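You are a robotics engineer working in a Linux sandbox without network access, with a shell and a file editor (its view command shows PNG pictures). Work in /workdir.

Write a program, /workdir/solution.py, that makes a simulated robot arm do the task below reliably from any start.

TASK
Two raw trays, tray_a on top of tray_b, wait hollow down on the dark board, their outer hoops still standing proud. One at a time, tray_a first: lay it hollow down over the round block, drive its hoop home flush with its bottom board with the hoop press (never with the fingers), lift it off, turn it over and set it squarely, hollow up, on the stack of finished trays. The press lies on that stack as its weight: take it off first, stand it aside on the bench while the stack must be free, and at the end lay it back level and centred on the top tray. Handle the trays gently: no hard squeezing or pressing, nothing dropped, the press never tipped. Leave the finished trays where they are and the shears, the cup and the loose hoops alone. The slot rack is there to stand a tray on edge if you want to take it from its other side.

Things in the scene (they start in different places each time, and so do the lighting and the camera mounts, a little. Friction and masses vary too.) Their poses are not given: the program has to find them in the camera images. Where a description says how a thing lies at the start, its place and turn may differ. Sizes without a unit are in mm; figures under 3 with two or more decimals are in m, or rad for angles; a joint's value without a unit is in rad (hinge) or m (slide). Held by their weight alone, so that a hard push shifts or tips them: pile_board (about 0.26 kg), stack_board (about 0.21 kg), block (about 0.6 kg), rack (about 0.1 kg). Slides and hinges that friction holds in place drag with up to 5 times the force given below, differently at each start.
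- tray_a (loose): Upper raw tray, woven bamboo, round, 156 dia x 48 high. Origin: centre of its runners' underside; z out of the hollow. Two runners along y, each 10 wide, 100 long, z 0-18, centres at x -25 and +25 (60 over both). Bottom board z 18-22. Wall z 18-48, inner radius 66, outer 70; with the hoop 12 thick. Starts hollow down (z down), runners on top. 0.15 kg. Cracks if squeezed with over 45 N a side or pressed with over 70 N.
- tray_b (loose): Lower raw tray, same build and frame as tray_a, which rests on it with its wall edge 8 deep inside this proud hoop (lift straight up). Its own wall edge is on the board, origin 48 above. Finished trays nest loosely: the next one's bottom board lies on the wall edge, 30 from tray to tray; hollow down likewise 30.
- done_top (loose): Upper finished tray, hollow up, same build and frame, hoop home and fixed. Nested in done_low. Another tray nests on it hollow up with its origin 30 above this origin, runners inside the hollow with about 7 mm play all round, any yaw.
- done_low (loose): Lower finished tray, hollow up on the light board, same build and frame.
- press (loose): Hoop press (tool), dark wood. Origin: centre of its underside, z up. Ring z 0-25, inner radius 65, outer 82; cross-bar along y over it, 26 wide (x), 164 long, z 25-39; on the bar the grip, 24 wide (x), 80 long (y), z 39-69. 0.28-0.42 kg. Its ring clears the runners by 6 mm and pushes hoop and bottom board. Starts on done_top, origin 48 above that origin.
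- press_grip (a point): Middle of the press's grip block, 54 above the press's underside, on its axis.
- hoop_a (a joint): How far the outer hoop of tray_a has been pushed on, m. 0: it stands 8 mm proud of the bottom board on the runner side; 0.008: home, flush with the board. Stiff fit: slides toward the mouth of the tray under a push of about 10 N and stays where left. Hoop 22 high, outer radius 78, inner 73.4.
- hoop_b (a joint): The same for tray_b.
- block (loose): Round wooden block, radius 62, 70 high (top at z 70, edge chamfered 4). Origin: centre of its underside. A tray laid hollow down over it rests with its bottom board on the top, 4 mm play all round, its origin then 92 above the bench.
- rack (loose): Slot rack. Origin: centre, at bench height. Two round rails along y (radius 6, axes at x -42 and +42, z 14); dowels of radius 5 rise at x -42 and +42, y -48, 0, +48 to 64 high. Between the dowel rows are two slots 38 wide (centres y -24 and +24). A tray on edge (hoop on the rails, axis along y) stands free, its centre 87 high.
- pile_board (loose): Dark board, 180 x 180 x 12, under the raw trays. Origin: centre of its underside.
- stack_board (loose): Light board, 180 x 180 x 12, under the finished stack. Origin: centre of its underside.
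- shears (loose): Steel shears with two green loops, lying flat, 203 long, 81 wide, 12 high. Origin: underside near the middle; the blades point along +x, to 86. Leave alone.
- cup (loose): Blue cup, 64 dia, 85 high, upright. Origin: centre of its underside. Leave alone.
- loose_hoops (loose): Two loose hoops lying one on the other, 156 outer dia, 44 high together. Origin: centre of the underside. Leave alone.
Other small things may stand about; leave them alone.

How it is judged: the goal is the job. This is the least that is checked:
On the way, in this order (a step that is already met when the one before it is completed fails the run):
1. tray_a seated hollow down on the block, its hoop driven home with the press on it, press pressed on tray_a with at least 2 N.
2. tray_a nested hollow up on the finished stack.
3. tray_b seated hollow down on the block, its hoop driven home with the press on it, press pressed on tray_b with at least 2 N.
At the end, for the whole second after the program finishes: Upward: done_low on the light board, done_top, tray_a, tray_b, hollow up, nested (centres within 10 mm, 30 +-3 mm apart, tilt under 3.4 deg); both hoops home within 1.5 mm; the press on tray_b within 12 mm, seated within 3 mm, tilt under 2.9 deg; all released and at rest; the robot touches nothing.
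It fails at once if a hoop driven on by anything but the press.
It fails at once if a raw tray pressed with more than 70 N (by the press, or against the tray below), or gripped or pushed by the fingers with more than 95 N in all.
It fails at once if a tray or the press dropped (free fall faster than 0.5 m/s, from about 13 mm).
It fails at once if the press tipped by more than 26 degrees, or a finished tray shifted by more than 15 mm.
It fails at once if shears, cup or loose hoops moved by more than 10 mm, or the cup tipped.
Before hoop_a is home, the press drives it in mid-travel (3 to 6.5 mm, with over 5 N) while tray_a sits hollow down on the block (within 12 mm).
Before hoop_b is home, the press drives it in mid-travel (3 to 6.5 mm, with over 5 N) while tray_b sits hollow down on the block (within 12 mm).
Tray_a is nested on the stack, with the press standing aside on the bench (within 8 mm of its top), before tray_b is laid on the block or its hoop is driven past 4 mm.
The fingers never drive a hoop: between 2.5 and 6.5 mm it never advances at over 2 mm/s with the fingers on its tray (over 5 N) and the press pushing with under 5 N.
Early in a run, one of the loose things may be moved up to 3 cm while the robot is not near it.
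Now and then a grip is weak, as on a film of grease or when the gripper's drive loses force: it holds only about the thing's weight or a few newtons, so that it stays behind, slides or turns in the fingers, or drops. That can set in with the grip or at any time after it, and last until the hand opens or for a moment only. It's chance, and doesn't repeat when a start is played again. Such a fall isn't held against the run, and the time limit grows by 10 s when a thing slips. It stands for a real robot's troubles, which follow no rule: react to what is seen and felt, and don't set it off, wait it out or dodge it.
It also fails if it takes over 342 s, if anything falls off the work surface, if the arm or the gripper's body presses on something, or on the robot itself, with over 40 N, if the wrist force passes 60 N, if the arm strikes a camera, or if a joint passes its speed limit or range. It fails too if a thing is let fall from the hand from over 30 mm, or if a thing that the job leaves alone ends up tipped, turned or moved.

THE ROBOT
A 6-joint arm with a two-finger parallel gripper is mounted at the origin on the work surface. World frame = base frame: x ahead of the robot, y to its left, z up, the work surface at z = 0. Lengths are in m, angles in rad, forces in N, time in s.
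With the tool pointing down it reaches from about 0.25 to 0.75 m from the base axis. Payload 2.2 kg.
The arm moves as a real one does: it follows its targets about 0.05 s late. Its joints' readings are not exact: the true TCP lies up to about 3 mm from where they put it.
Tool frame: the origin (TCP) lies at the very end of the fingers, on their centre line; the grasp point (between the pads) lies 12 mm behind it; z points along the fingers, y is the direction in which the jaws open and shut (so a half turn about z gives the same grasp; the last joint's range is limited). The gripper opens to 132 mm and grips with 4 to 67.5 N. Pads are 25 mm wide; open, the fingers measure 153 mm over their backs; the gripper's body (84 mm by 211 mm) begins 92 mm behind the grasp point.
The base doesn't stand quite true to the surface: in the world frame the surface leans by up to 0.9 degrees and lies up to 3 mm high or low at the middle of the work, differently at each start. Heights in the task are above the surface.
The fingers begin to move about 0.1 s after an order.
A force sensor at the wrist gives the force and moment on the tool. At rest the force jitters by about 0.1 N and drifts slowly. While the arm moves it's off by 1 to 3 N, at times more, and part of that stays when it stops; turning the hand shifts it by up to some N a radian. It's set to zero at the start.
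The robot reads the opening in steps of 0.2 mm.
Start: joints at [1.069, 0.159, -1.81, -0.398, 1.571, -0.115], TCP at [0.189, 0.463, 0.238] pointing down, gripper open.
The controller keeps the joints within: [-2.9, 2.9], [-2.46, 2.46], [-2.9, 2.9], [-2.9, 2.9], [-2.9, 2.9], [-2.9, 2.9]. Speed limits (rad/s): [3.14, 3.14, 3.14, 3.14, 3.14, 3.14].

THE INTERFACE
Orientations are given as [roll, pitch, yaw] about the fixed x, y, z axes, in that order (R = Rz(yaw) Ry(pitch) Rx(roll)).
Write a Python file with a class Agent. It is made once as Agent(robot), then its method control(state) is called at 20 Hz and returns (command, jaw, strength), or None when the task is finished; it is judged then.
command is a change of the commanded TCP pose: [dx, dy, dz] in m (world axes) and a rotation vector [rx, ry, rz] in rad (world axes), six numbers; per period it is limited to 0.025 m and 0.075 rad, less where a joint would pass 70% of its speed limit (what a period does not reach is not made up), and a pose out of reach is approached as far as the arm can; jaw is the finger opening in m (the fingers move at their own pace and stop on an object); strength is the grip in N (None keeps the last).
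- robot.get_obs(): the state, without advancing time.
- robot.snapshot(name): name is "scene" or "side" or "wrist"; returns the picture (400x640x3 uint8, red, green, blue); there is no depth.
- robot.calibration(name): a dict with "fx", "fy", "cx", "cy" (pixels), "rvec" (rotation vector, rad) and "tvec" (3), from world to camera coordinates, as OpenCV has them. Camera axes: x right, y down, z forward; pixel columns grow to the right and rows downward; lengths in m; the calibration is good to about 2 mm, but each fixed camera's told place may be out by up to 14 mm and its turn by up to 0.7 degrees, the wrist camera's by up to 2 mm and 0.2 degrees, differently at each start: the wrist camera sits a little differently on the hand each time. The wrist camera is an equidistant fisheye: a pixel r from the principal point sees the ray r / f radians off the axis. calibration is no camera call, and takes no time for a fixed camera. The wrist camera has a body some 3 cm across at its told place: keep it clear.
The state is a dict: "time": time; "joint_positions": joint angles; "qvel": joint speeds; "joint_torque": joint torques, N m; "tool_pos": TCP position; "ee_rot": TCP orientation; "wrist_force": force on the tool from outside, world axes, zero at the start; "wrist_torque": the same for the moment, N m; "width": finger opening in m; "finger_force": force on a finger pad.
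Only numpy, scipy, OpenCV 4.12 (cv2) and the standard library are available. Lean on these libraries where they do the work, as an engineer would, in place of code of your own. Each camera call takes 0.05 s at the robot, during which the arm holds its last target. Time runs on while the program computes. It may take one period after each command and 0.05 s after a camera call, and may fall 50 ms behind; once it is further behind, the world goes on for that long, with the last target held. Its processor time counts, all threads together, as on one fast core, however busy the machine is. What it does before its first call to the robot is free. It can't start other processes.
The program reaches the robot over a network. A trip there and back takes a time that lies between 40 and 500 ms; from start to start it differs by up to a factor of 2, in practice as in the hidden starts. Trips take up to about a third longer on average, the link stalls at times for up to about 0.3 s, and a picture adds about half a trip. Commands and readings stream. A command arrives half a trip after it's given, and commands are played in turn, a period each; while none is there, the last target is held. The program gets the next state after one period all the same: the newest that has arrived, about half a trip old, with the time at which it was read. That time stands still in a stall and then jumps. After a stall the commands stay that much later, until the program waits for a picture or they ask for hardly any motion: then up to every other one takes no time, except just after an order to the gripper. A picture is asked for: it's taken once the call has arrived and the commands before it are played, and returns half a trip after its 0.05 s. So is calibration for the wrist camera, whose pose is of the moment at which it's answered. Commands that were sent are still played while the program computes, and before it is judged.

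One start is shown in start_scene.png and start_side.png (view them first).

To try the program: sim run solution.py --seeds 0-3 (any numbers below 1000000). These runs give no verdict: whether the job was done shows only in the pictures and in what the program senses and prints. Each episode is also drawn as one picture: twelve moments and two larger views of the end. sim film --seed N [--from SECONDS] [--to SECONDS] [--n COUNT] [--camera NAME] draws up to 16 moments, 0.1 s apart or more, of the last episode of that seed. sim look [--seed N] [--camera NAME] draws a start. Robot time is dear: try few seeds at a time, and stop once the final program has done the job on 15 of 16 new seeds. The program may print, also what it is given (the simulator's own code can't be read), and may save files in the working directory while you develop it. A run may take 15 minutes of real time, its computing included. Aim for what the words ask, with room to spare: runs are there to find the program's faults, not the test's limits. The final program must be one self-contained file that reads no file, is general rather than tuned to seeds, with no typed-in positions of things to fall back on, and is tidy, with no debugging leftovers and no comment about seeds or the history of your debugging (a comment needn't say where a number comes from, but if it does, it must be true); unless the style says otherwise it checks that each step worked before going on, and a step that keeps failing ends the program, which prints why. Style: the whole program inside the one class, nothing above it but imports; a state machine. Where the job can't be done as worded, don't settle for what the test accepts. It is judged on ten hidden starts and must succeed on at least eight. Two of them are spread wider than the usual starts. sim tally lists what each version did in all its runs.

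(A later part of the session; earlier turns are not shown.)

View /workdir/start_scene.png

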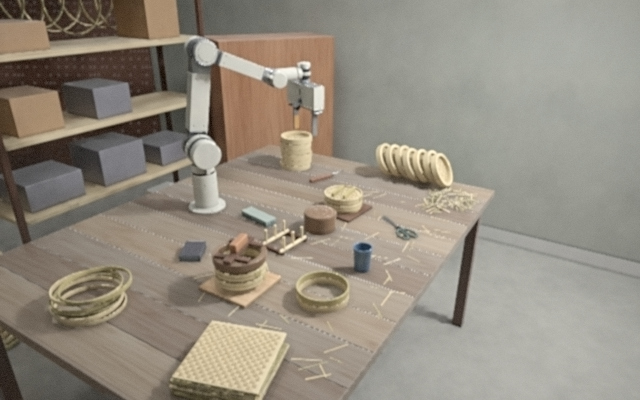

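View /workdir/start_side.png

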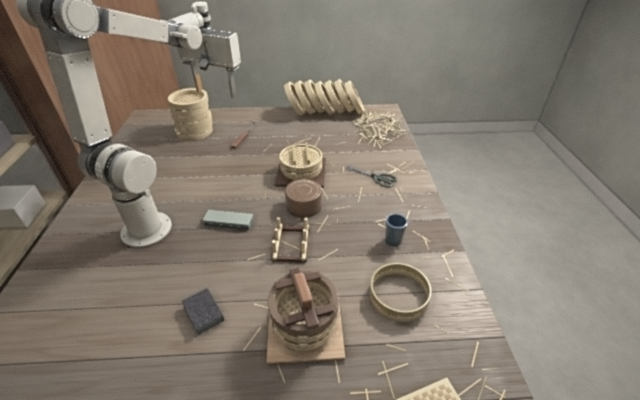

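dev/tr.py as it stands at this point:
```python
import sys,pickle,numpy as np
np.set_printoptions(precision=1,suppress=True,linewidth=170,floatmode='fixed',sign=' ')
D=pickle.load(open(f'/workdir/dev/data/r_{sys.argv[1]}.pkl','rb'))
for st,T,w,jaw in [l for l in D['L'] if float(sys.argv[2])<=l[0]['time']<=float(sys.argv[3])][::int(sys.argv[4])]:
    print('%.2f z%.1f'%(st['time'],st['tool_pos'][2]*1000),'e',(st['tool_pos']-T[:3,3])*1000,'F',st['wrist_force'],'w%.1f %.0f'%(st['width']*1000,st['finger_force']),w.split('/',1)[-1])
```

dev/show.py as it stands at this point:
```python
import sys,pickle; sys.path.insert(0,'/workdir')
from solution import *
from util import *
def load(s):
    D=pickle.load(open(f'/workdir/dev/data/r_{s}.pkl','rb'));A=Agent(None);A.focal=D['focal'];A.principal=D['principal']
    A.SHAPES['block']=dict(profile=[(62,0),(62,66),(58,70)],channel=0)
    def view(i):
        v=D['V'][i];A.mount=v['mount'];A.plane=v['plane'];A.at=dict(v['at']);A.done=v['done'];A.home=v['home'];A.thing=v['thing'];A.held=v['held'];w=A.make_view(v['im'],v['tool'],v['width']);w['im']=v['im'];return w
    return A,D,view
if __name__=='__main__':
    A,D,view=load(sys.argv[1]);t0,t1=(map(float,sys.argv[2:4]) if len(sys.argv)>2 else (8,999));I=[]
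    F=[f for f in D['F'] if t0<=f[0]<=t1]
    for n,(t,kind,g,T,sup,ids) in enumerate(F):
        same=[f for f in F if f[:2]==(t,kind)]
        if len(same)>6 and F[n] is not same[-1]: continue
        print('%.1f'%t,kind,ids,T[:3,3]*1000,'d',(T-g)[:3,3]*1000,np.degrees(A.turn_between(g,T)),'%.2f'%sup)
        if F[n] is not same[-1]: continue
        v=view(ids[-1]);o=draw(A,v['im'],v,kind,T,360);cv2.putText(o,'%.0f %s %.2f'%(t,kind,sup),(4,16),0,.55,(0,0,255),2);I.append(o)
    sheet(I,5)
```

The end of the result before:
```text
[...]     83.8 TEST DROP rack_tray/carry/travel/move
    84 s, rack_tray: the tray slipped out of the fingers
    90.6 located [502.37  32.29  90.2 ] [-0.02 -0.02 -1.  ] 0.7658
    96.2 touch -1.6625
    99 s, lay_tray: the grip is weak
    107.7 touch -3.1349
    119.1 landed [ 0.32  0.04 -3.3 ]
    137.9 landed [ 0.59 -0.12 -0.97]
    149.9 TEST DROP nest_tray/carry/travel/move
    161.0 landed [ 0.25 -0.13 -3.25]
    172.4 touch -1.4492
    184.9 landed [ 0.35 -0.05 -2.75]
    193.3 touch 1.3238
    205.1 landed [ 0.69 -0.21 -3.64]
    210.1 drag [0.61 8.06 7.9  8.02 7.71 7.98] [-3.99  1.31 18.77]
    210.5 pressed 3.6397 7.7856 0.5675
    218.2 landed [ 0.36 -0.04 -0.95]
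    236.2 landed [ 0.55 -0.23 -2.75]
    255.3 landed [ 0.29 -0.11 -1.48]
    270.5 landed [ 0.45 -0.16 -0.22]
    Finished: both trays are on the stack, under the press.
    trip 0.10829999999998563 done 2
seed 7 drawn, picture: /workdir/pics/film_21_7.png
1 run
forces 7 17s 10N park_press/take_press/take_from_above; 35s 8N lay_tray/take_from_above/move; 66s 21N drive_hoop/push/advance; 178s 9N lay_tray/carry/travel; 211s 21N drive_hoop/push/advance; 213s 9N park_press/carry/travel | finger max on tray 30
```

```bash
cd /workdir/dev; grep -h -E "held|grip" data/out6.txt | head -16; grep -h -E "held|grip" data/out7.txt| head -16; python3 tr.py 7 43.5 46 3;echo; python3 tr.py 6 69.5 76 5; echo; python3 tr.py 6 107.3 109.6 3; cd ..; python3 dev/show.py 6 55 113; cp m.png a.png;  python3 dev/show.py 7 149 166; python3 -c "
import cv2,numpy as np
cv2.imwrite('m.png',np.vstack([cv2.imread(f+'.png') for f in 'am']))"
```

View /workdir/m.png

```text
    20.1 grip 0.08 34.9353
    22.7 held [-0.77 -0.03  0.  ] [ 0.   -0.   -0.01]
    36.0 grip 0.06 6.9233
    36 s, lay_tray: the grip is weak
    47.0 grip 0.0598 27.9755
    64.9 grip 0.0603 27.799
    69.0 held [-3.28  2.18 -0.  ] [-0.    0.    0.01]
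    73.5 held [-0.02  0.16 -0.  ] [-0.    0.    0.01]
    101.1 grip 0.0598 28.0632
    105.1 held [ 0.02  0.18 -0.  ] [ 0.   -0.    0.01]
    120.6 grip 0.0798 35.0027
    124.4 held [-0.86 -0.07 -0.  ] [-0.    0.   -0.03]
    138.0 held [-0.19  0.05 -0.5 ] [ 0.   -0.1  -0.01]
    153.5 grip 0.0595 27.9857
    157.4 held [-2.54 -0.6  -0.  ] [ 0.   -0.    0.08]
    172.8 grip 0.0114 29.0522
    19.0 grip 0.0798 34.9606
    21.7 held [-1.06 -0.95  0.  ] [-0.  -0.  -0.1]
    36.9 grip 0.0598 27.9934
    40.9 held [-0.69 -0.04  0.01] [-0. -0.  0.]
    52.5 grip 0.0798 34.9944
    56.6 held [-0.27 -0.89  0.01] [ 0.   -0.   -0.03]
    69.7 held [0.19 0.3  0.  ] [-0.   -0.   -0.04]
    81.2 grip 0.0596 27.9916
    98.6 grip 0.06 7.8088
    99 s, lay_tray: the grip is weak
    110.0 grip 0.0598 27.9941
    113.2 held [-1.21 -1.08 -0.01] [-0.  0.  0.]
    127.8 grip 0.0598 27.9939
    131.6 held [-2.86 -0.38 -0.  ] [-0.   -0.   -0.01]
    147.3 grip 0.0114 29.8226
    152.5 held [ -8.35 -16.62  35.07] [ 17.21 -10.96  -0.91]
43.62 z90.9 e [ 0.0  0.2  4.4] F [-0.1 -0.0 -1.7] w59.8 28 lower/move
43.77 z90.6 e [ 0.7 -0.2  6.7] F [ 0.2  0.3 -1.0] w59.8 28 lower/move
43.92 z87.5 e [ 0.2  0.1  5.5] F [-0.1 -0.1 -1.7] w59.8 28 lower/move
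44.06 z85.1 e [ 0.2  0.1  3.2] F [-0.1 -0.0 -1.4] w59.8 28 lower/feel/settle/wait
44.45 z81.4 e [ 0.1  0.1 -0.1] F [-0.0 -0.1 -1.4] w59.8 28 lower/feel/advance
44.60 z81.4 e [ 0.1  0.1  0.5] F [-0.1  0.1 -1.5] w59.8 28 lower/feel/advance
44.73 z81.5 e [ 0.6 -0.1  1.1] F [-0.1  0.1 -1.6] w59.8 28 lower/feel/advance
44.89 z80.9 e [ 0.6 -0.1 -0.1] F [-0.5  0.5  1.7] w59.8 28 release/wait
45.04 z80.8 e [ 0.8 -0.2 -0.2] F [-0.9  0.7  3.1] w59.8 28 release/wait
45.19 z80.7 e [ 0.7 -0.1 -0.3] F [-0.2  0.0 -0.0] w72.5 0 release/wait
45.35 z80.7 e [ 0.7 -0.1 -0.7] F [-0.0  0.1  0.1] w75.8 0 release/move
45.49 z80.3 e [ 0.1  0.2 -3.2] F [-0.1 -0.1  0.0] w76.0 0 release/move
45.64 z79.7 e [-1.5  0.9 -5.9] F [ 0.1 -0.5 -0.3] w76.0 0 release/move
45.79 z82.1 e [-2.3  1.3 -4.0] F [-0.1  0.0 -0.1] w76.0 0 release/move
45.94 z84.7 e [-1.2  0.8 -4.6] F [ 0.1 -0.0  0.2] w76.0 0 release/move

69.50 z137.1 e [-39.7   8.2   2.2] F [-1.4 -1.1 -1.3] w60.3 28 lower/travel/move
69.75 z135.7 e [-52.6  10.8   3.0] F [-0.1 -0.2 -1.0] w60.3 28 lower/travel/move
70.00 z133.3 e [-37.7   8.2   2.3] F [ 0.7 -0.8 -0.7] w60.3 28 lower/travel/move
70.24 z131.6 e [-1.8  1.8  1.4] F [ 1.5 -0.8 -1.5] w60.3 28 lower/move
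70.49 z129.7 e [  1.2   0.9  13.8] F [-0.7 -1.4 -0.4] w60.3 28 lower/move
70.75 z117.2 e [ 1.9  0.6  4.6] F [-0.7  0.4  3.8] w60.3 28 lower/move
71.10 z111.0 e [-0.1  0.4 -0.6] F [ 0.7  0.0 -1.3] w60.3 28 move
71.34 z111.0 e [-0.1  0.4 -3.8] F [ 0.9  0.1 -1.4] w60.3 28 move
71.60 z111.0 e [ -3.4  -0.4 -12.5] F [ 0.0  0.3 -2.1] w60.3 28 move
71.83 z123.8 e [-0.7 -0.6 -6.7] F [-0.4 -1.1 -1.6] w60.3 28 move
72.10 z131.3 e [ 0.3 -0.6 -0.2] F [-0.5 -0.7 -1.5] w60.3 28 carry/travel/move
72.35 z133.0 e [24.4 -4.7  0.8] F [ 0.9 -0.7 -0.8] w60.3 28 carry/travel/move
72.60 z133.5 e [ 52.4 -12.7  -0.4] F [ 0.7 -0.9 -1.0] w60.3 28 carry/travel/move
72.85 z135.3 e [ 37.9 -10.0   0.1] F [-0.7 -0.7 -2.1] w60.3 28 carry/travel/move
73.10 z137.0 e [ 3.7 -3.4  1.5] F [-0.7 -0.8 -1.5] w60.3 28 carry/look/wait
73.53 z136.5 e [ 0.7 -0.3  0.9] F [-0.6 -0.8 -1.5] w60.3 28 lower/travel/move
73.78 z136.4 e [-0.7  0.3 -0.1] F [-0.2 -0.9 -1.6] w60.3 28 lower/travel/move
74.03 z136.1 e [-35.3   8.1   1.2] F [-2.1 -1.0 -1.5] w60.3 28 lower/travel/move
74.28 z134.9 e [-70.8  17.9   3.3] F [-3.7 -0.5 -2.5] w60.3 28 lower/travel/move
74.53 z132.2 e [-34.8  11.1   2.2] F [ 0.4 -0.5 -2.1] w60.3 28 lower/travel/move
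74.78 z129.8 e [-1.0  3.8  6.8] F [ 0.8 -0.7 -2.1] w60.3 28 lower/move
75.03 z124.9 e [ 2.1  1.5  9.5] F [ 0.2 -0.5  0.4] w60.3 28 lower/move
75.28 z117.2 e [ 1.8  0.6  6.4] F [-1.0 -0.6  4.6] w60.3 28 lower/move
75.62 z110.0 e [-0.4  0.3 -1.0] F [ 0.7  0.2 -1.5] w60.3 28 move
75.87 z110.0 e [-0.4  0.3 -5.5] F [ 0.7  0.5 -1.4] w60.3 28 move

107.33 z102.4 e [ 0.2  0.0  5.1] F [-0.5  0.3 -1.6] w59.8 28 lower/move
107.48 z99.4 e [ 0.2  0.1  5.1] F [-0.4  0.1 -1.1] w59.8 28 lower/move
107.63 z96.4 e [ 0.2  0.1  5.1] F [-0.3  0.1 -1.0] w59.8 28 lower/move
107.78 z93.4 e [ 0.2  0.1  5.1] F [-0.4  0.2 -1.4] w59.8 28 lower/move
107.93 z90.4 e [ 0.2  0.1  3.6] F [-0.1 -0.0 -1.3] w59.8 28 lower/move
108.08 z87.4 e [ 0.2  0.0  0.7] F [-0.2  0.1 -1.3] w59.8 28 lower/feel/settle/wait
108.36 z86.6 e [ 0.2  0.1  0.5] F [-0.2  0.3 -1.0] w59.8 28 lower/feel/advance
108.51 z86.7 e [ 0.4  0.1  1.2] F [-0.2 -0.0 -1.3] w59.8 28 lower/feel/advance
108.66 z86.3 e [ 0.7  0.1  1.4] F [-0.7 -0.1  1.3] w59.8 28 lower/feel/advance
108.80 z86.1 e [ 1.1  0.1 -0.1] F [-1.4  0.0  3.8] w59.8 28 release/wait
108.96 z86.1 e [ 1.1  0.1 -0.2] F [ 0.4  0.3  1.4] w60.1 0 release/wait
109.10 z85.6 e [ 0.5  0.1 -0.6] F [-0.3  0.1 -0.2] w74.8 0 release/wait
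109.26 z85.4 e [ 0.0  0.1 -2.0] F [-0.1  0.1  0.2] w76.0 0 release/move
109.40 z85.0 e [-0.6  0.1 -4.5] F [-0.3 -0.0  0.0] w76.0 0 release/move
109.56 z85.4 e [-2.1  0.1 -5.8] F [-0.2  0.1 -0.1] w76.0 0 release/move
56.0 disc [11, 12, 13] [ 486.9 -246.3   55.4] d [-2.5 10.6 39. ] [-4.8  7.6 -2.7] 0.18
56.0 raw [11, 12, 13] [ 433.8 -260.7   67.5] d [-3.8 -0.4 -1. ] [-2.1 -7.   8.5] 0.61
56.0 block [12] [566.8  25.1   3.7] d [  8.9 -11.3  -0.2] [0. 0. 0.] 0.27
56.0 rack [11] [ 451.6 -125.6    3.8] d [-1.8 -7.4 -2. ] [ 0.  -0.  -2.2] 0.78
57.3 raw [14] [ 434.2 -260.5   70.5] d [0.4 0.2 3.1] [0.  0.  0.2] 0.65
69.0 raw [15] [385.3 102.  155. ] d [-0.7  4.   5.6] [-0.  0.  0.] 0.73
69.0 raw [15] [384.4 101.6 149.5] d [-1.6  3.6  0. ] [-0.  0. -0.] 0.66
69.0 block [15] [564.4  69.    3.9] d [25.6 -2.3  3.9] [0.2 1.3 0. ] 1.06
73.5 raw [16] [413.3  95.2 156. ] d [0.9 0.4 5.6] [-0.  0.  0.] 0.77
73.5 raw [16] [412.2  94.8 150.4] d [-0.2  0.   0. ] [ 0.  0. -0.] 0.69
73.5 block [16] [556.7  64.6   4. ] d [-7.8 -4.4  0.2] [0. 0. 0.] 1.04
92.1 disc [17, 18, 19] [369.3 445.1   3.7] d [ 2.9  0.7 13.7] [ 5.4 -4.2 -0. ] 0.80
92.1 raw [17, 18, 19] [366.2 442.   57. ] d [ 1.3  2.5 -6.3] [-4.   2.4 -1.7] 0.72
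92.1 block [19] [531.8 119.    4.8] d [10.1 41.4 -0.1] [0. 0. 0.] 0.08
92.1 rack [19] [ 386.6 -178.6    7.1] d [0. 0. 0.] [0. 0. 0.] 0.00
94.7 raw [20] [365.8 443.9  55.6] d [-0.4 -1.  -1.5] [ 0.  -0.  -1.1] 0.97
94.7 raw [20] [364.7 443.5  55.9] d [-1.5  1.5 -1.1] [0.  0.  0.5] 0.99
105.1 raw [21] [404.7  90.7 149.5] d [0.2 0.  0. ] [-0.1  0.  -0. ] 0.90
105.1 raw [21] [404.7  90.7 149.5] d [ 0.2 -0.  -0. ] [-0.  0. -0.] 0.89
105.1 block [21] [550.4  60.2   4.2] d [-6.2 -4.4  0.1] [0. 0. 0.] 0.80
111.2 raw [22] [551.3  59.4  99.6] d [ 0.  -0.8 -0.1] [ 0.  -0.  -0.2] 0.98
152.5 tray [31] [ 512.9 -138.3   97.9] d [  6.   15.9 -11. ] [17.3 -9.  -0.1] 0.37
152.5 tray [31] [ 516.6 -135.1   87.9] d [  9.6  19.1 -13.1] [ 14.4 -11.4  -3.5] 0.34
152.5 tray [31] [ 524.3 -134.8   79. ] d [ 17.4  19.4 -13.9] [ 10.4 -16.8  -5.1] 0.70
154.6 tray [32] [ 509.6 -154.8  111.4] d [ 2.3  0.6 -1.9] [ 0.4 -2.6  1.1] 0.77
165.1 stack [33] [ 508.8 -316.4   69.6] d [ 0.2 -1.8 -0.5] [-0.   0.   0.3] 0.80
```

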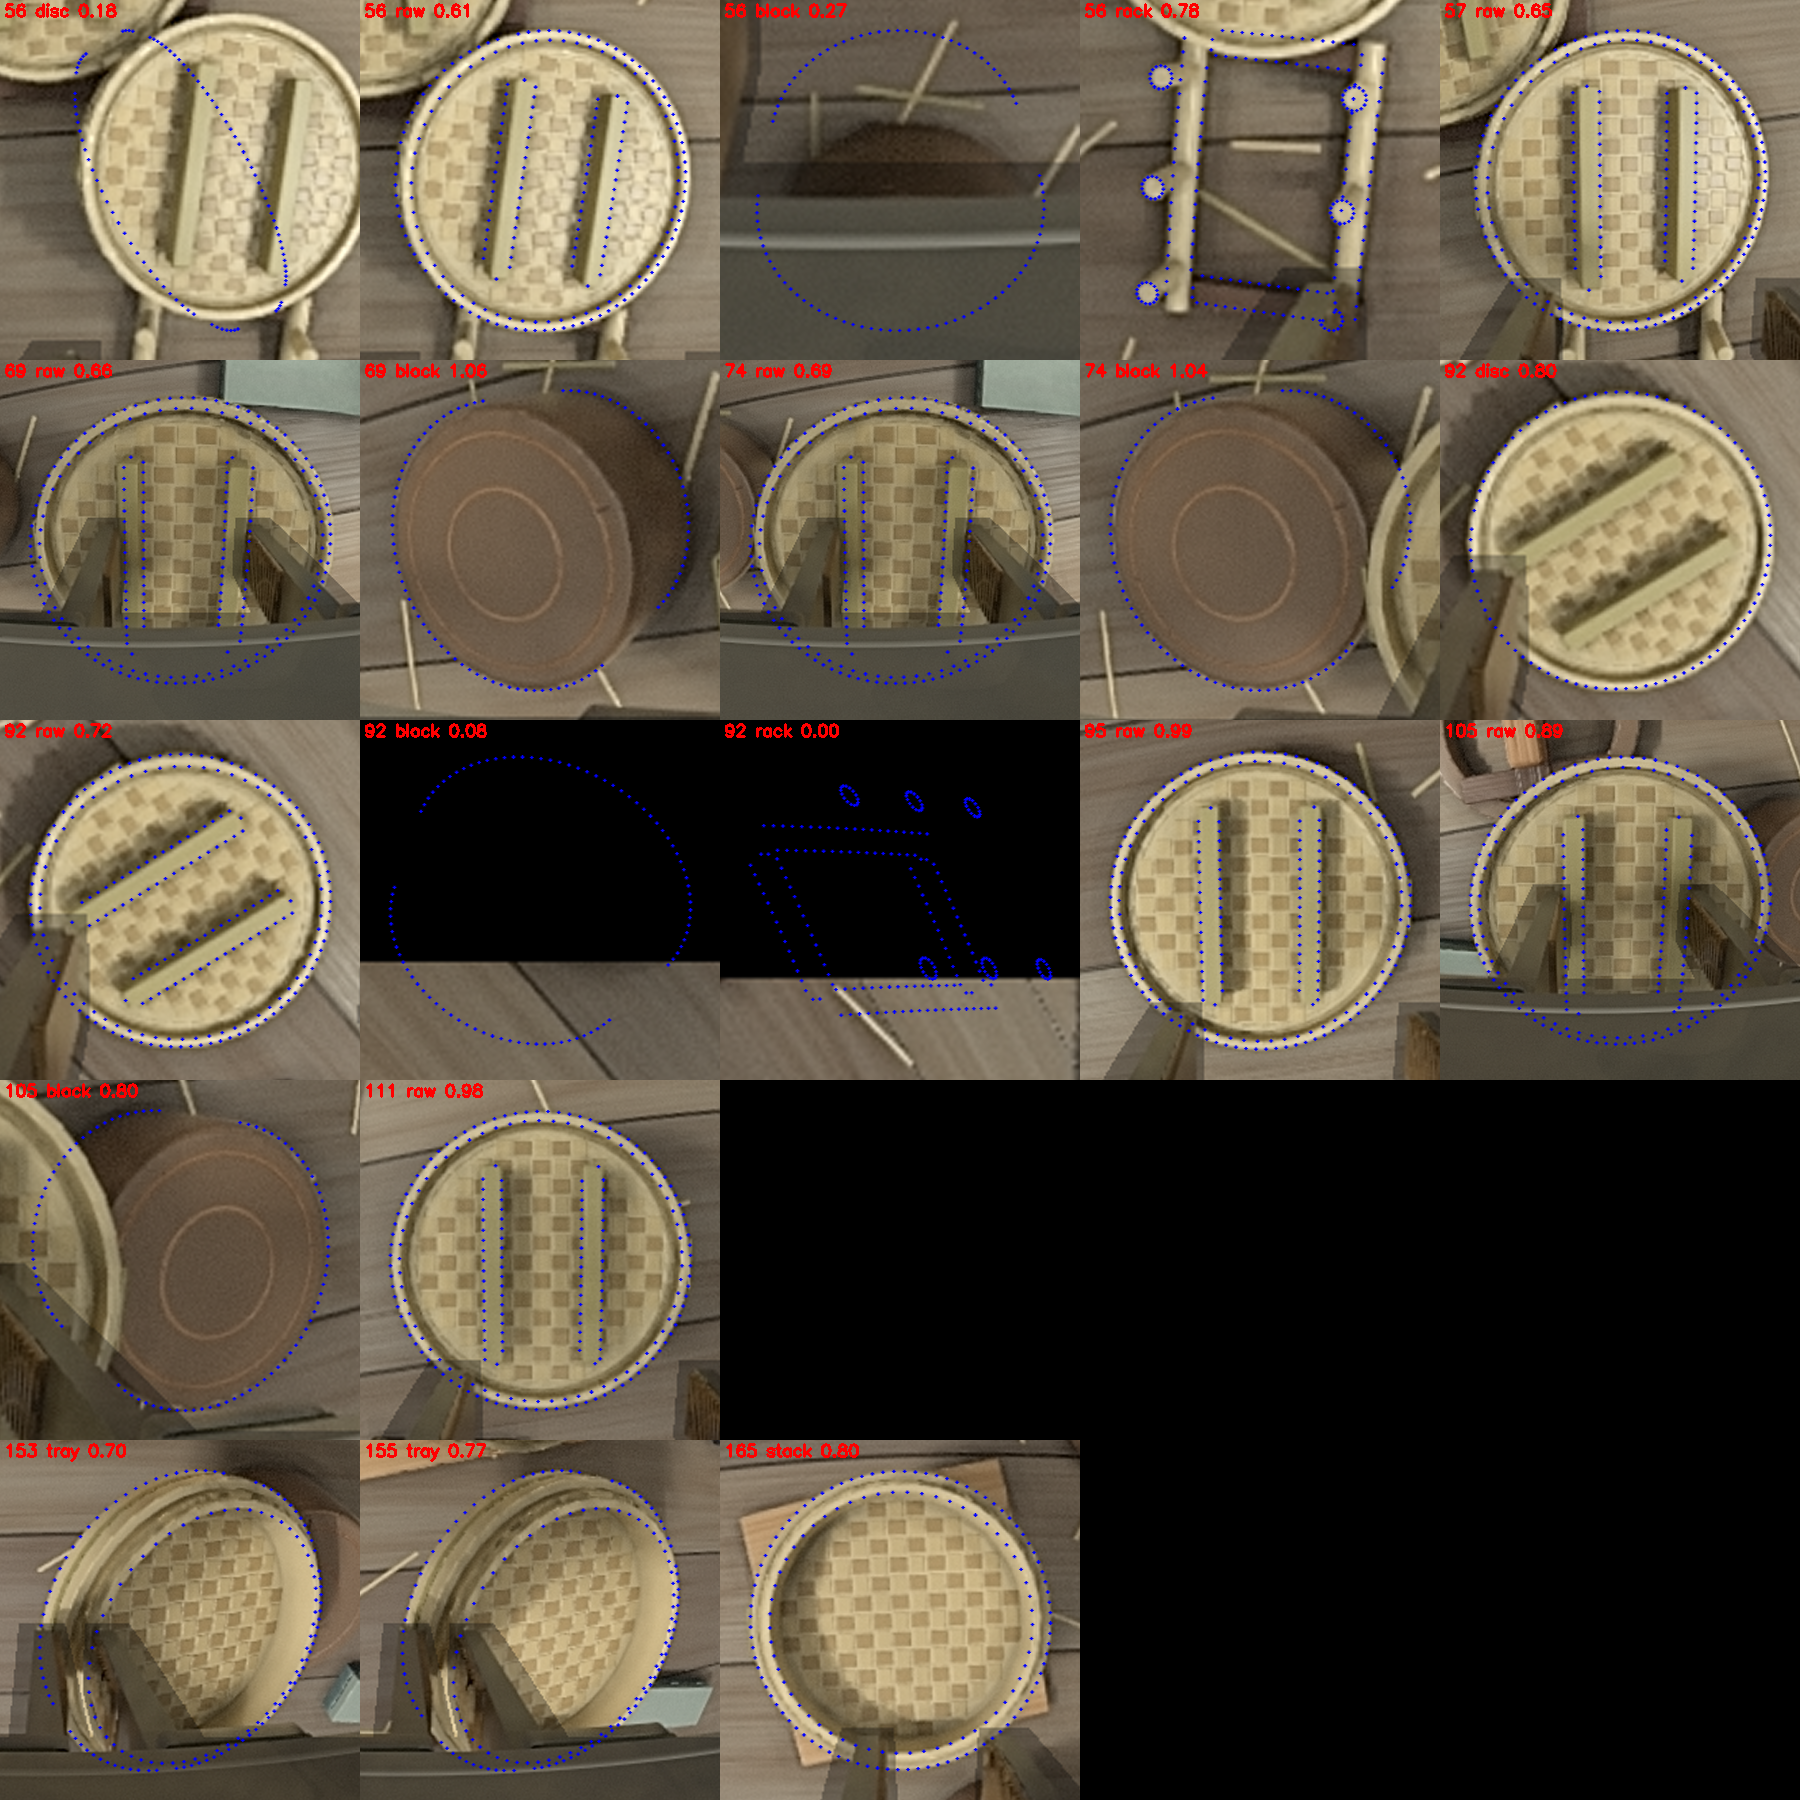

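```bash
cd /workdir/dev; python3 - <<'E'
from show import *
for s in (3,4,5,6,7):
    A,D,view=load(s)
    for i,d in enumerate(D['V']):
        if d['thing']!='tray' or d['tool'][2,2]>-.9: continue
        v=view(i)
        if A.held is not None and (v['tool']@A.held)[2,2]<-.9:
            g=v['tool']@A.held;T,su=A.fit(A.kind(),g,[v],(.01,.003,.005,.003,.012,.003),about=v['tool']);T2,s2=A.fit(A.kind(),g,[v],(.01,.003,.005,.003,.2,.003),about=v['tool'])
            print(s,'%.0f held dz %.1f %.2f'%(d['t'],(T-g)[2,3]*1e3,su),'heldz %.1f'%(A.held[2,3]*1e3),'free dz %.1f'%((T2-g)[2,3]*1e3),v['tool'][:3,:3].T@np.degrees(A.turn_between(g,T2)),'%.2f'%s2,A.plane*1e3)
        elif A.held is None and A.on_block() and np.hypot(*(v['camera']-A.at['tray'])[:2,3])<.05:
            T,su=A.fit(A.kind(),A.at['tray'],[v]);print(s,'%.0f   on block z %.1f believed %.1f %.2f'%(d['t'],T[2,3]*1e3,A.at['tray'][2,3]*1e3,su),A.mount[2,3]*1e3)
A,D,view=load(6);V=[view(i) for i in (11,12,13,14)];T=A.at['tray']
for vs in (V[:3],V):
  for g in A.leanings(T,(.15,),4):
    F,s=A.fit('raw',g,vs,A.FREE);print(F[:3,3]*1e3,F[:3,2]*100,s)
E
python3 tr.py 7 33.5 38.5 4
```

```text
3 42 held dz 1.2 0.87 heldz -13.8 free dz 1.5 [-0.  -1.8 -0. ] 0.87 [-3.6 11.9  4.1]
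3 50   on block z 89.0 believed 88.8 0.99 -198.9836971519032
3 82   on block z 92.6 believed 88.8 0.97 -200.02231386613187
3 126 held dz 2.7 0.89 heldz -14.3 free dz 2.8 [-0.  -0.3 -0. ] 0.90 [-3.5 12.3  4.2]
3 133   on block z 90.5 believed 89.3 0.98 -200.02231386613187
3 166   on block z 93.5 believed 89.4 0.96 -200.02231386613187
4 40 held dz -0.5 0.80 heldz -13.7 free dz -0.6 [ 0.   0.5 -0. ] 0.81 [ 4.8 -7.7 -2. ]
4 48   on block z 93.5 believed 95.7 0.95 -198.96536702569054
4 77   on block z 95.8 believed 95.7 0.95 -198.96536702569054
4 139 held dz -0.7 0.82 heldz -13.8 free dz -0.5 [-0.  -1.2  0. ] 0.82 [ 4.9 -7.9 -2.9]
4 146   on block z 93.8 believed 96.9 0.96 -198.96536702569054
4 180   on block z 96.6 believed 96.8 0.94 -198.96536702569054
5 41 held dz -0.9 0.86 heldz -13.7 free dz -0.7 [-0. -1. -0.] 0.86 [-0.1 -1.  11.8]
5 48   on block z 89.3 believed 90.6 0.98 -198.91866190297625
5 78   on block z 93.8 believed 90.6 0.96 -200.62804141275217
5 123 held dz 2.1 0.87 heldz -14.3 free dz 2.4 [-0.  -1.6 -0. ] 0.87 [-0.1 -2.  11.5]
5 131   on block z 92.2 believed 90.5 0.99 -200.62804141275217
5 161   on block z 93.3 believed 90.5 0.97 -200.62804141275217
6 69 held dz 5.6 0.73 heldz -13.9 free dz 4.6 [-0.  4. -0.] 0.75 [  6.2 -22.8   3.4]
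6 74 held dz 5.6 0.77 heldz -13.9 free dz 4.0 [-0.   3.2 -0. ] 0.72 [  6.2 -22.8   3.4]
6 105 held dz 0.0 0.90 heldz -13.4 free dz 0.8 [ 0.  -3.4  0. ] 0.91 [  6.2 -22.8   3.4]
6 111   on block z 96.6 believed 99.7 0.98 -198.9552452512814
6 150   on block z 97.9 believed 99.6 0.94 -198.866776243145
6 210 held dz -0.2 0.86 heldz -14.1 free dz -0.3 [0.  0.6 0. ] 0.85 [  6.8 -18.    3.7]
6 218   on block z 95.5 believed 96.2 0.95 -198.12475316135183
6 267   on block z 98.0 believed 96.2 0.94 -199.09077727572705
7 41 held dz -2.1 0.87 heldz -13.9 free dz -2.0 [-0.  -0.7  0. ] 0.87 [ 1.3  5.4 12. ]
7 47   on block z 91.2 believed 94.9 0.98 -198.97065494026018
7 78   on block z 93.7 believed 94.8 0.99 -199.02715692189096
7 113 held dz 2.4 0.92 heldz -13.9 free dz 2.4 [ 0.  1. -0.] 0.93 [ 2.3  1.7 12.1]
7 122   on block z 93.5 believed 91.5 0.99 -199.02715692189096
7 124   on block z 93.9 believed 91.6 0.97 -199.04951206427623
7 179 held dz 1.5 0.88 heldz -13.9 free dz 1.6 [-0.  -1.1  0. ] 0.89 [ 2.4  1.6 12.4]
7 187   on block z 91.9 believed 92.1 0.98 -199.04951206427623
7 222   on block z 94.8 believed 92.1 0.99 -199.04951206427623
[ 433.8 -260.7   67.5] [ 27.6  -8.1 -95.8] 0.6087097331497803
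[ 433.8 -260.7   67.5] [ 27.7  -8.  -95.8] 0.6070398701986401
[ 433.8 -260.7   67.5] [ 27.6  -8.2 -95.8] 0.6088765902346125
[ 433.8 -260.7   67.5] [ 27.6  -8.4 -95.8] 0.6129992347052761
[ 433.8 -260.7   67.5] [ 27.8  -8.1 -95.7] 0.6101760623393013
[ 433.8 -260.9   68.1] [ 28.6  -7.  -95.6] 0.613354889414072
[ 433.8 -260.9   68.2] [ 28.6  -6.8 -95.6] 0.6173248728443985
[ 433.8 -260.9   68.1] [ 28.5  -7.  -95.6] 0.619734887310772
[ 433.8 -260.8   68.1] [ 28.5  -7.3 -95.6] 0.618557035937161
[ 433.8 -260.9   68.2] [ 28.6  -6.9 -95.6] 0.618637730052996
33.53 z81.7 e [ 0.2 -0.0  0.6] F [ 0.2 -0.0  0.0] w76.0 0 take_from_above/feel/advance
33.73 z80.9 e [ 0.2  0.0  0.7] F [ 0.0 -0.2 -0.0] w76.0 0 take_from_above/feel/advance
33.92 z80.1 e [ 0.2  0.0  0.7] F [-0.1 -0.2 -0.2] w76.0 0 take_from_above/feel/advance
34.13 z79.2 e [ 0.2  0.0  0.7] F [-0.2 -0.1  0.3] w76.0 0 take_from_above/feel/advance
34.33 z78.4 e [ 0.2  0.0  0.7] F [ 0.1 -0.3  0.2] w76.0 0 take_from_above/feel/advance
34.52 z77.7 e [ 0.4  0.1  0.9] F [-0.4 -0.5  1.8] w76.0 1 take_from_above/feel/advance
34.73 z77.6 e [ 0.9  0.4 -0.3] F [-1.2 -0.3  4.6] w76.0 2 take_from_above/move
34.92 z77.6 e [ 1.0  0.4 -5.8] F [-1.2 -0.7  4.8] w76.0 2 take_from_above/move
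35.12 z77.8 e [ -1.4  -0.8 -12.6] F [ 0.7 -0.0  1.1] w76.0 1 take_from_above/move
35.33 z86.1 e [-2.2 -1.1 -7.4] F [ 0.3  0.0  0.1] w76.0 0 take_from_above/move
35.53 z92.6 e [-0.4 -0.2 -0.6] F [-0.0 -0.1  0.1] w76.0 0 take_from_above/move
35.73 z92.9 e [-0.3 -0.2  6.3] F [-0.2 -0.2 -0.1] w76.0 0 take_from_above/move
35.93 z92.0 e [  2.8   1.3  10.3] F [-0.1 -0.0  0.6] w76.0 0 take_from_above/move
36.12 z83.3 e [ 1.1  0.5  1.7] F [-0.4 -0.4  0.0] w76.0 0 take_from_above/close
36.33 z82.4 e [ 0.7  0.3  0.7] F [ 0.2 -0.3  0.1] w73.6 0 take_from_above/close
36.52 z81.8 e [ 0.3  0.2  0.2] F [-0.4  0.5  0.3] w63.3 0 take_from_above/close/wait
36.73 z81.8 e [ 0.3  0.2  0.1] F [-0.0 -0.1  0.5] w59.8 28 take_from_above/close/settle/wait
37.03 z81.8 e [ 0.3  0.2 -1.0] F [ 0.1 -0.2  0.8] w59.8 28 take_from_above/close/move
37.23 z81.8 e [ 0.3  0.2 -3.8] F [ 0.1 -0.3  0.7] w59.8 28 take_from_above/close/move
37.43 z81.8 e [-0.8 -0.4 -4.9] F [ 0.8  0.3  1.1] w59.8 28 carry/travel/move
37.63 z83.1 e [-2.1 -1.0 -8.8] F [ 0.0  0.1 -1.6] w59.8 28 carry/travel/move
37.83 z90.6 e [ -1.3  -0.6 -17.4] F [-0.1 -0.2 -2.1] w60.0 16 carry/travel/move
38.03 z108.6 e [ -0.1   0.0 -10.6] F [-0.0 -0.6 -1.0] w59.8 28 carry/travel/move
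38.22 z120.2 e [ 0.7  0.6 -0.2] F [-0.0  0.3 -0.6] w59.8 28 carry/travel/move
38.41 z120.8 e [  6.2  14.9   0.1] F [-0.0 -0.1 -1.5] w59.8 28 carry/travel/move
```

```bash
cd /workdir; f=$(sim film --seed 6 --from 70.4 --to 72.2 --n 4 --camera side | sed 's/.*: //'); g=$(sim film --seed 6 --from 60 --to 67.5 --n 4 --camera side | sed 's/.*: //'); python3 -c "
import cv2,numpy as np
R=[]
for f in ('$g','$f'):
    a=cv2.imread(f);R.append(np.hstack([cv2.resize(a[y+130:y+360,x+190:x+370],None,fx=2.6,fy=2.6,interpolation=2) for y in (0,450) for x in (0,600)]))
cv2.imwrite('m.png',np.vstack(R))"; python3 dev/tr.py 6 70.4 72 1
```

View /workdir/m.png

```text
70.40 z130.9 e [  0.6   1.0  11.8] F [-0.6 -0.9 -1.3] w60.3 28 lower/move
70.43 z130.8 e [  0.6   0.9  14.2] F [-0.9 -1.2 -0.8] w60.3 28 lower/move
70.49 z129.7 e [  1.2   0.9  13.8] F [-0.7 -1.4 -0.4] w60.3 28 lower/move
70.55 z126.3 e [  2.6   0.8  10.5] F [ 0.3 -1.2 -0.4] w60.3 28 lower/move
70.60 z121.3 e [ 2.0  0.8  5.9] F [-0.6 -1.3 -1.9] w60.3 28 lower/move
70.65 z117.6 e [ 1.2  0.6  3.1] F [-1.0 -2.2  5.1] w60.3 28 lower/move
70.69 z117.1 e [ 1.7  0.5  3.5] F [-0.8 -0.4  4.4] w60.3 28 lower/move
70.75 z117.2 e [ 1.9  0.6  4.6] F [-0.7  0.4  3.8] w60.3 28 lower/move
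70.79 z117.1 e [ 1.9  0.5  5.5] F [-0.8 -0.0  4.5] w60.3 28 lower/move
70.84 z116.8 e [ 2.1  0.5  5.2] F [-0.6 -1.2  6.5] w60.3 28 settle/wait
70.90 z116.0 e [ 2.4  0.5  4.4] F [ 0.0 -1.5  6.5] w60.3 28 settle/wait
70.95 z115.0 e [ 2.5  0.6  3.4] F [ 2.2  0.2  2.6] w60.3 28 settle/wait
71.10 z111.0 e [-0.1  0.4 -0.6] F [ 0.7  0.0 -1.3] w60.3 28 move
71.15 z111.0 e [-0.1  0.4 -0.7] F [ 0.7  0.2 -1.3] w60.3 28 move
71.20 z111.0 e [-0.1  0.4 -1.0] F [ 0.9  0.3 -1.3] w60.3 28 move
71.24 z111.0 e [-0.1  0.4 -1.6] F [ 0.9  0.1 -1.2] w60.3 28 move
71.28 z111.0 e [-0.1  0.4 -2.5] F [ 0.8  0.2 -1.3] w60.3 28 move
71.34 z111.0 e [-0.1  0.4 -3.8] F [ 0.9  0.1 -1.4] w60.3 28 move
71.40 z111.0 e [-0.1  0.4 -5.3] F [ 0.8  0.3 -1.4] w60.3 28 move
71.45 z110.9 e [-0.3  0.4 -7.0] F [ 1.6  0.5 -0.5] w60.3 28 move
71.50 z110.4 e [-1.2  0.2 -9.4] F [ 1.5  0.5 -1.1] w60.3 28 move
71.54 z110.1 e [ -2.3  -0.1 -11.4] F [ 1.0  0.5 -2.1] w60.3 28 move
71.60 z111.0 e [ -3.4  -0.4 -12.5] F [ 0.0  0.3 -2.1] w60.3 28 move
71.65 z113.1 e [ -3.3  -0.5 -12.1] F [-0.1 -0.2 -2.5] w60.3 28 move
71.70 z116.1 e [ -2.6  -0.6 -10.8] F [-0.2 -0.7 -1.6] w60.3 28 move
71.74 z118.7 e [-1.9 -0.6 -9.7] F [-0.1 -0.9 -1.7] w60.3 28 move
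71.79 z121.7 e [-1.1 -0.6 -7.9] F [-0.1 -1.0 -1.2] w60.3 28 move
71.83 z123.8 e [-0.7 -0.6 -6.7] F [-0.4 -1.1 -1.6] w60.3 28 move
71.89 z126.4 e [-0.4 -0.6 -4.7] F [-0.5 -0.5 -1.4] w60.3 28 move
71.95 z128.4 e [-0.2 -0.6 -3.0] F [-0.2 -1.0 -1.5] w60.3 28 move
71.99 z129.6 e [-0.1 -0.6 -1.9] F [-0.3 -1.1 -1.5] w60.3 28 move
```

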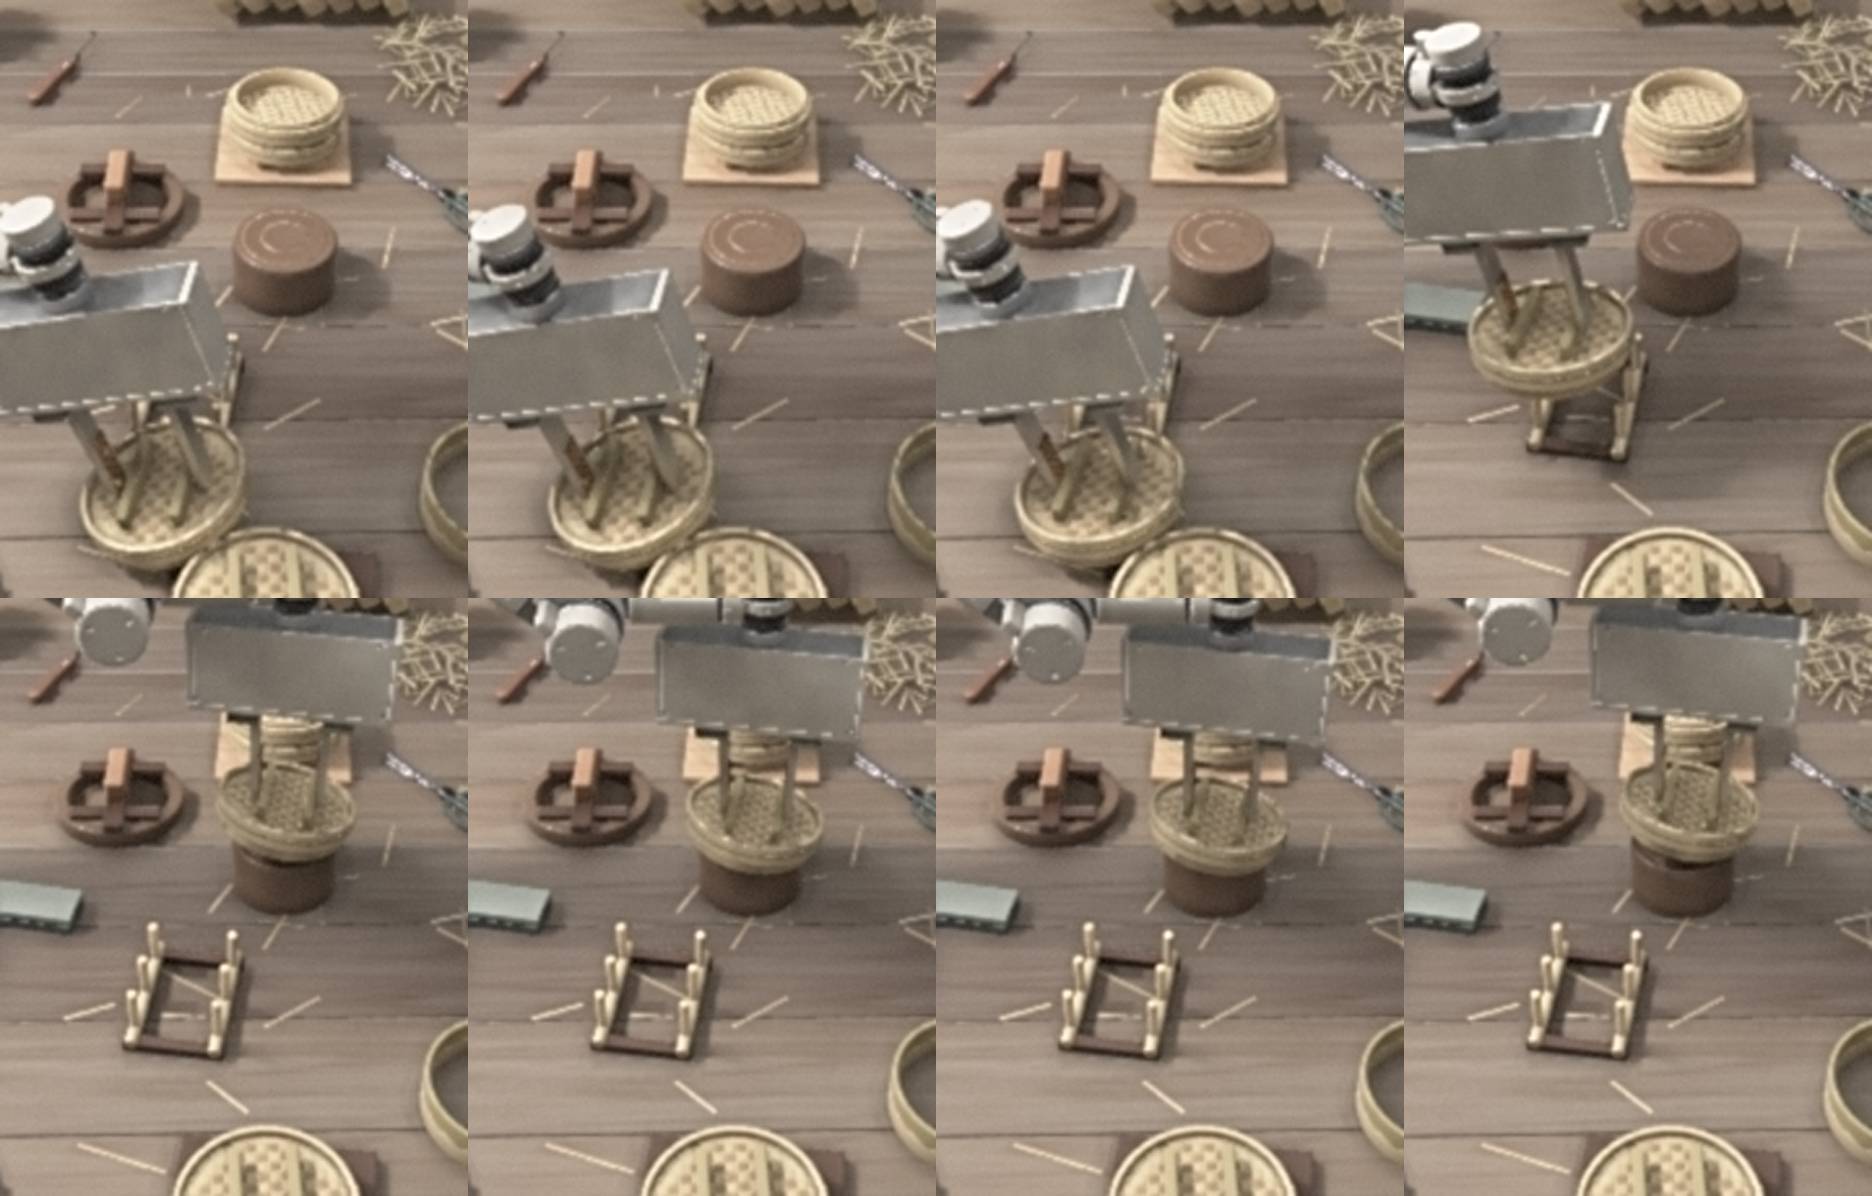

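```bash
cd /workdir/dev; python3 - <<'E'
from show import *
for s in (5,6,7):
    A,D,view=load(s)
    for i,d in enumerate(D['V']):
        if d['held'] is None or d['width']<.03: continue
        v=view(i);g=v['tool']@A.held;R=v['tool'][:3,:3].T
        T2,s2=A.best_fit(A.kind(),A.leanings(g,(.12,),4),[v],(.01,.003,.005,.1,.1,.03),good=.85,about=v['tool'])
        print(s,'%.0f'%d['t'],A.kind(),R@(T2-g)[:3,3]*1e3,R@np.degrees(A.turn_between(g,T2)),'%.2f'%s2)
E
```

```text
5 22 press [-2.9 -0.1 -0.1] [ 0.1 -4.4  0.1] 0.88
5 41 raw [0.6 0.4 0.6] [-0.7 -1.1  0. ] 0.86
5 57 press [-0.8 -0.9  0.6] [ 1.8 -3.8  0.1] 0.86
5 60 press [-1.6  0.1  1.1] [ 0.2 -3.7  0.1] 0.87
5 64 press [-1.4 -0.8 -0.1] [ 2.3 -4.1  0.5] 0.88
5 68 press [-1.6 -0.3  1. ] [ 1.3 -3.8  0.1] 0.86
5 85 tray [ 0.4 -0.5 -0.9] [ 0.2 -4.   0.1] 0.84
5 123 raw [ 0.9  0.  -2.4] [-0.5 -1.7 -0.1] 0.86
5 140 press [-0.9  0.1  0.4] [-0.1 -3.   0.1] 0.88
5 144 press [-1.4  0.   0.1] [ 0.  -3.7  0.2] 0.89
5 149 press [-1.3  0.4  1.1] [-1.2 -3.1  0.3] 0.85
5 153 press [-1.6  0.  -1. ] [ 0.2 -4.5  0.1] 0.91
5 169 tray [ 0.4 -0.4 -2.2] [ 0.5 -0.1  0.1] 0.88
5 206 press [-2.6 -0.4 -0.7] [ 0.2 -2.5 -0.3] 0.97
6 23 press [-2.1  0.1  0.1] [ 0.3 -3.7 -0.2] 0.86
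6 69 raw [-4.6 -0.6  0.8] [-7.1  4.6  0.4] 0.86
6 74 raw [-1.3 -2.6  0.9] [-7.   4.5  0.2] 0.86
6 105 raw [ 0.8  0.9 -0.6] [ 1.7 -2.3 -0.1] 0.91
6 124 press [0.9 1.  0.1] [-3.7  5.5 -0.3] 0.80
6 129 press [ 1.2 -0.   1.6] [-0.4  6.1  0. ] 0.80
6 134 press [ 0.4  0.3 -2.5] [-0.8  6.1  0. ] 0.84
6 138 press [ 1.2 -0.4  0.1] [0.7 4.6 0.1] 0.87
6 157 tray [-2.8  0.7 -1.2] [2.1 0.3 0.7] 0.89
6 210 raw [-1.4  0.8 -0.1] [0.9 0.5 0.3] 0.87
6 231 press [-1.  -2.7 17.3] [  9.5 -12.5   1. ] 0.58
6 246 press [0.7 0.4 0.9] [-0.7  8.9  1. ] 0.77
6 252 press [1.8 0.  2.6] [-1.4  6.6  0.9] 0.82
6 253 press [ 1.9 -0.   2.6] [-1.1  7.   0.8] 0.79
6 256 press [-2.2 -0.  -3.9] [-0.6 -5.9  0.9] 0.86
6 278 tray [-0.5  1.2 -2.8] [ 0.7 -0.1  1.9] 0.90
6 314 press [ 0.3 -1.  -4.5] [3.9 3.5 0.2] 0.79
7 22 press [-2.5 -0.2 -0.5] [-0.5 -3.5 -1. ] 0.90
7 41 raw [-0.4 -0.5  1.8] [-1.  -0.6  0.5] 0.88
7 57 press [-2.  -0.4 -0.2] [-0.9 -3.9 -0.3] 0.83
7 62 press [-1.8  0.5 -1. ] [-0.6 -4.5 -0.3] 0.84
7 66 press [-1.7 -0.2 -1.3] [ 0.7 -4.5 -0.1] 0.82
7 70 press [-1.3  1.1 -1. ] [-2.  -3.8 -0.4] 0.86
7 113 tray [-2.  -1.1 -2.5] [ 0.4  1.1 -0. ] 0.93
7 132 tray [-1.9 -0.5 -0.6] [ 0.  -0.9 -0.2] 0.89
7 179 raw [-0.  -0.1 -1.7] [-0.8 -0.8  0.3] 0.89
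7 200 press [-2.5 -0.2 -1.2] [-0.7 -4.4  0.2] 0.83
7 206 press [-1.7  0.3 -1.1] [-1.2 -4.5  0. ] 0.86
7 211 press [-1.3  0.3 -0.7] [-1.2 -3.7 -0. ] 0.82
7 215 press [-1.2  0.9 -0.8] [-2.  -3.9 -0.2] 0.89
7 230 tray [ 0.7 -0.3 -1.5] [0.6 0.2 0.5] 0.87
7 268 press [-0.4 -0.   0.7] [-0.4 -2.  -0.3] 0.86
```

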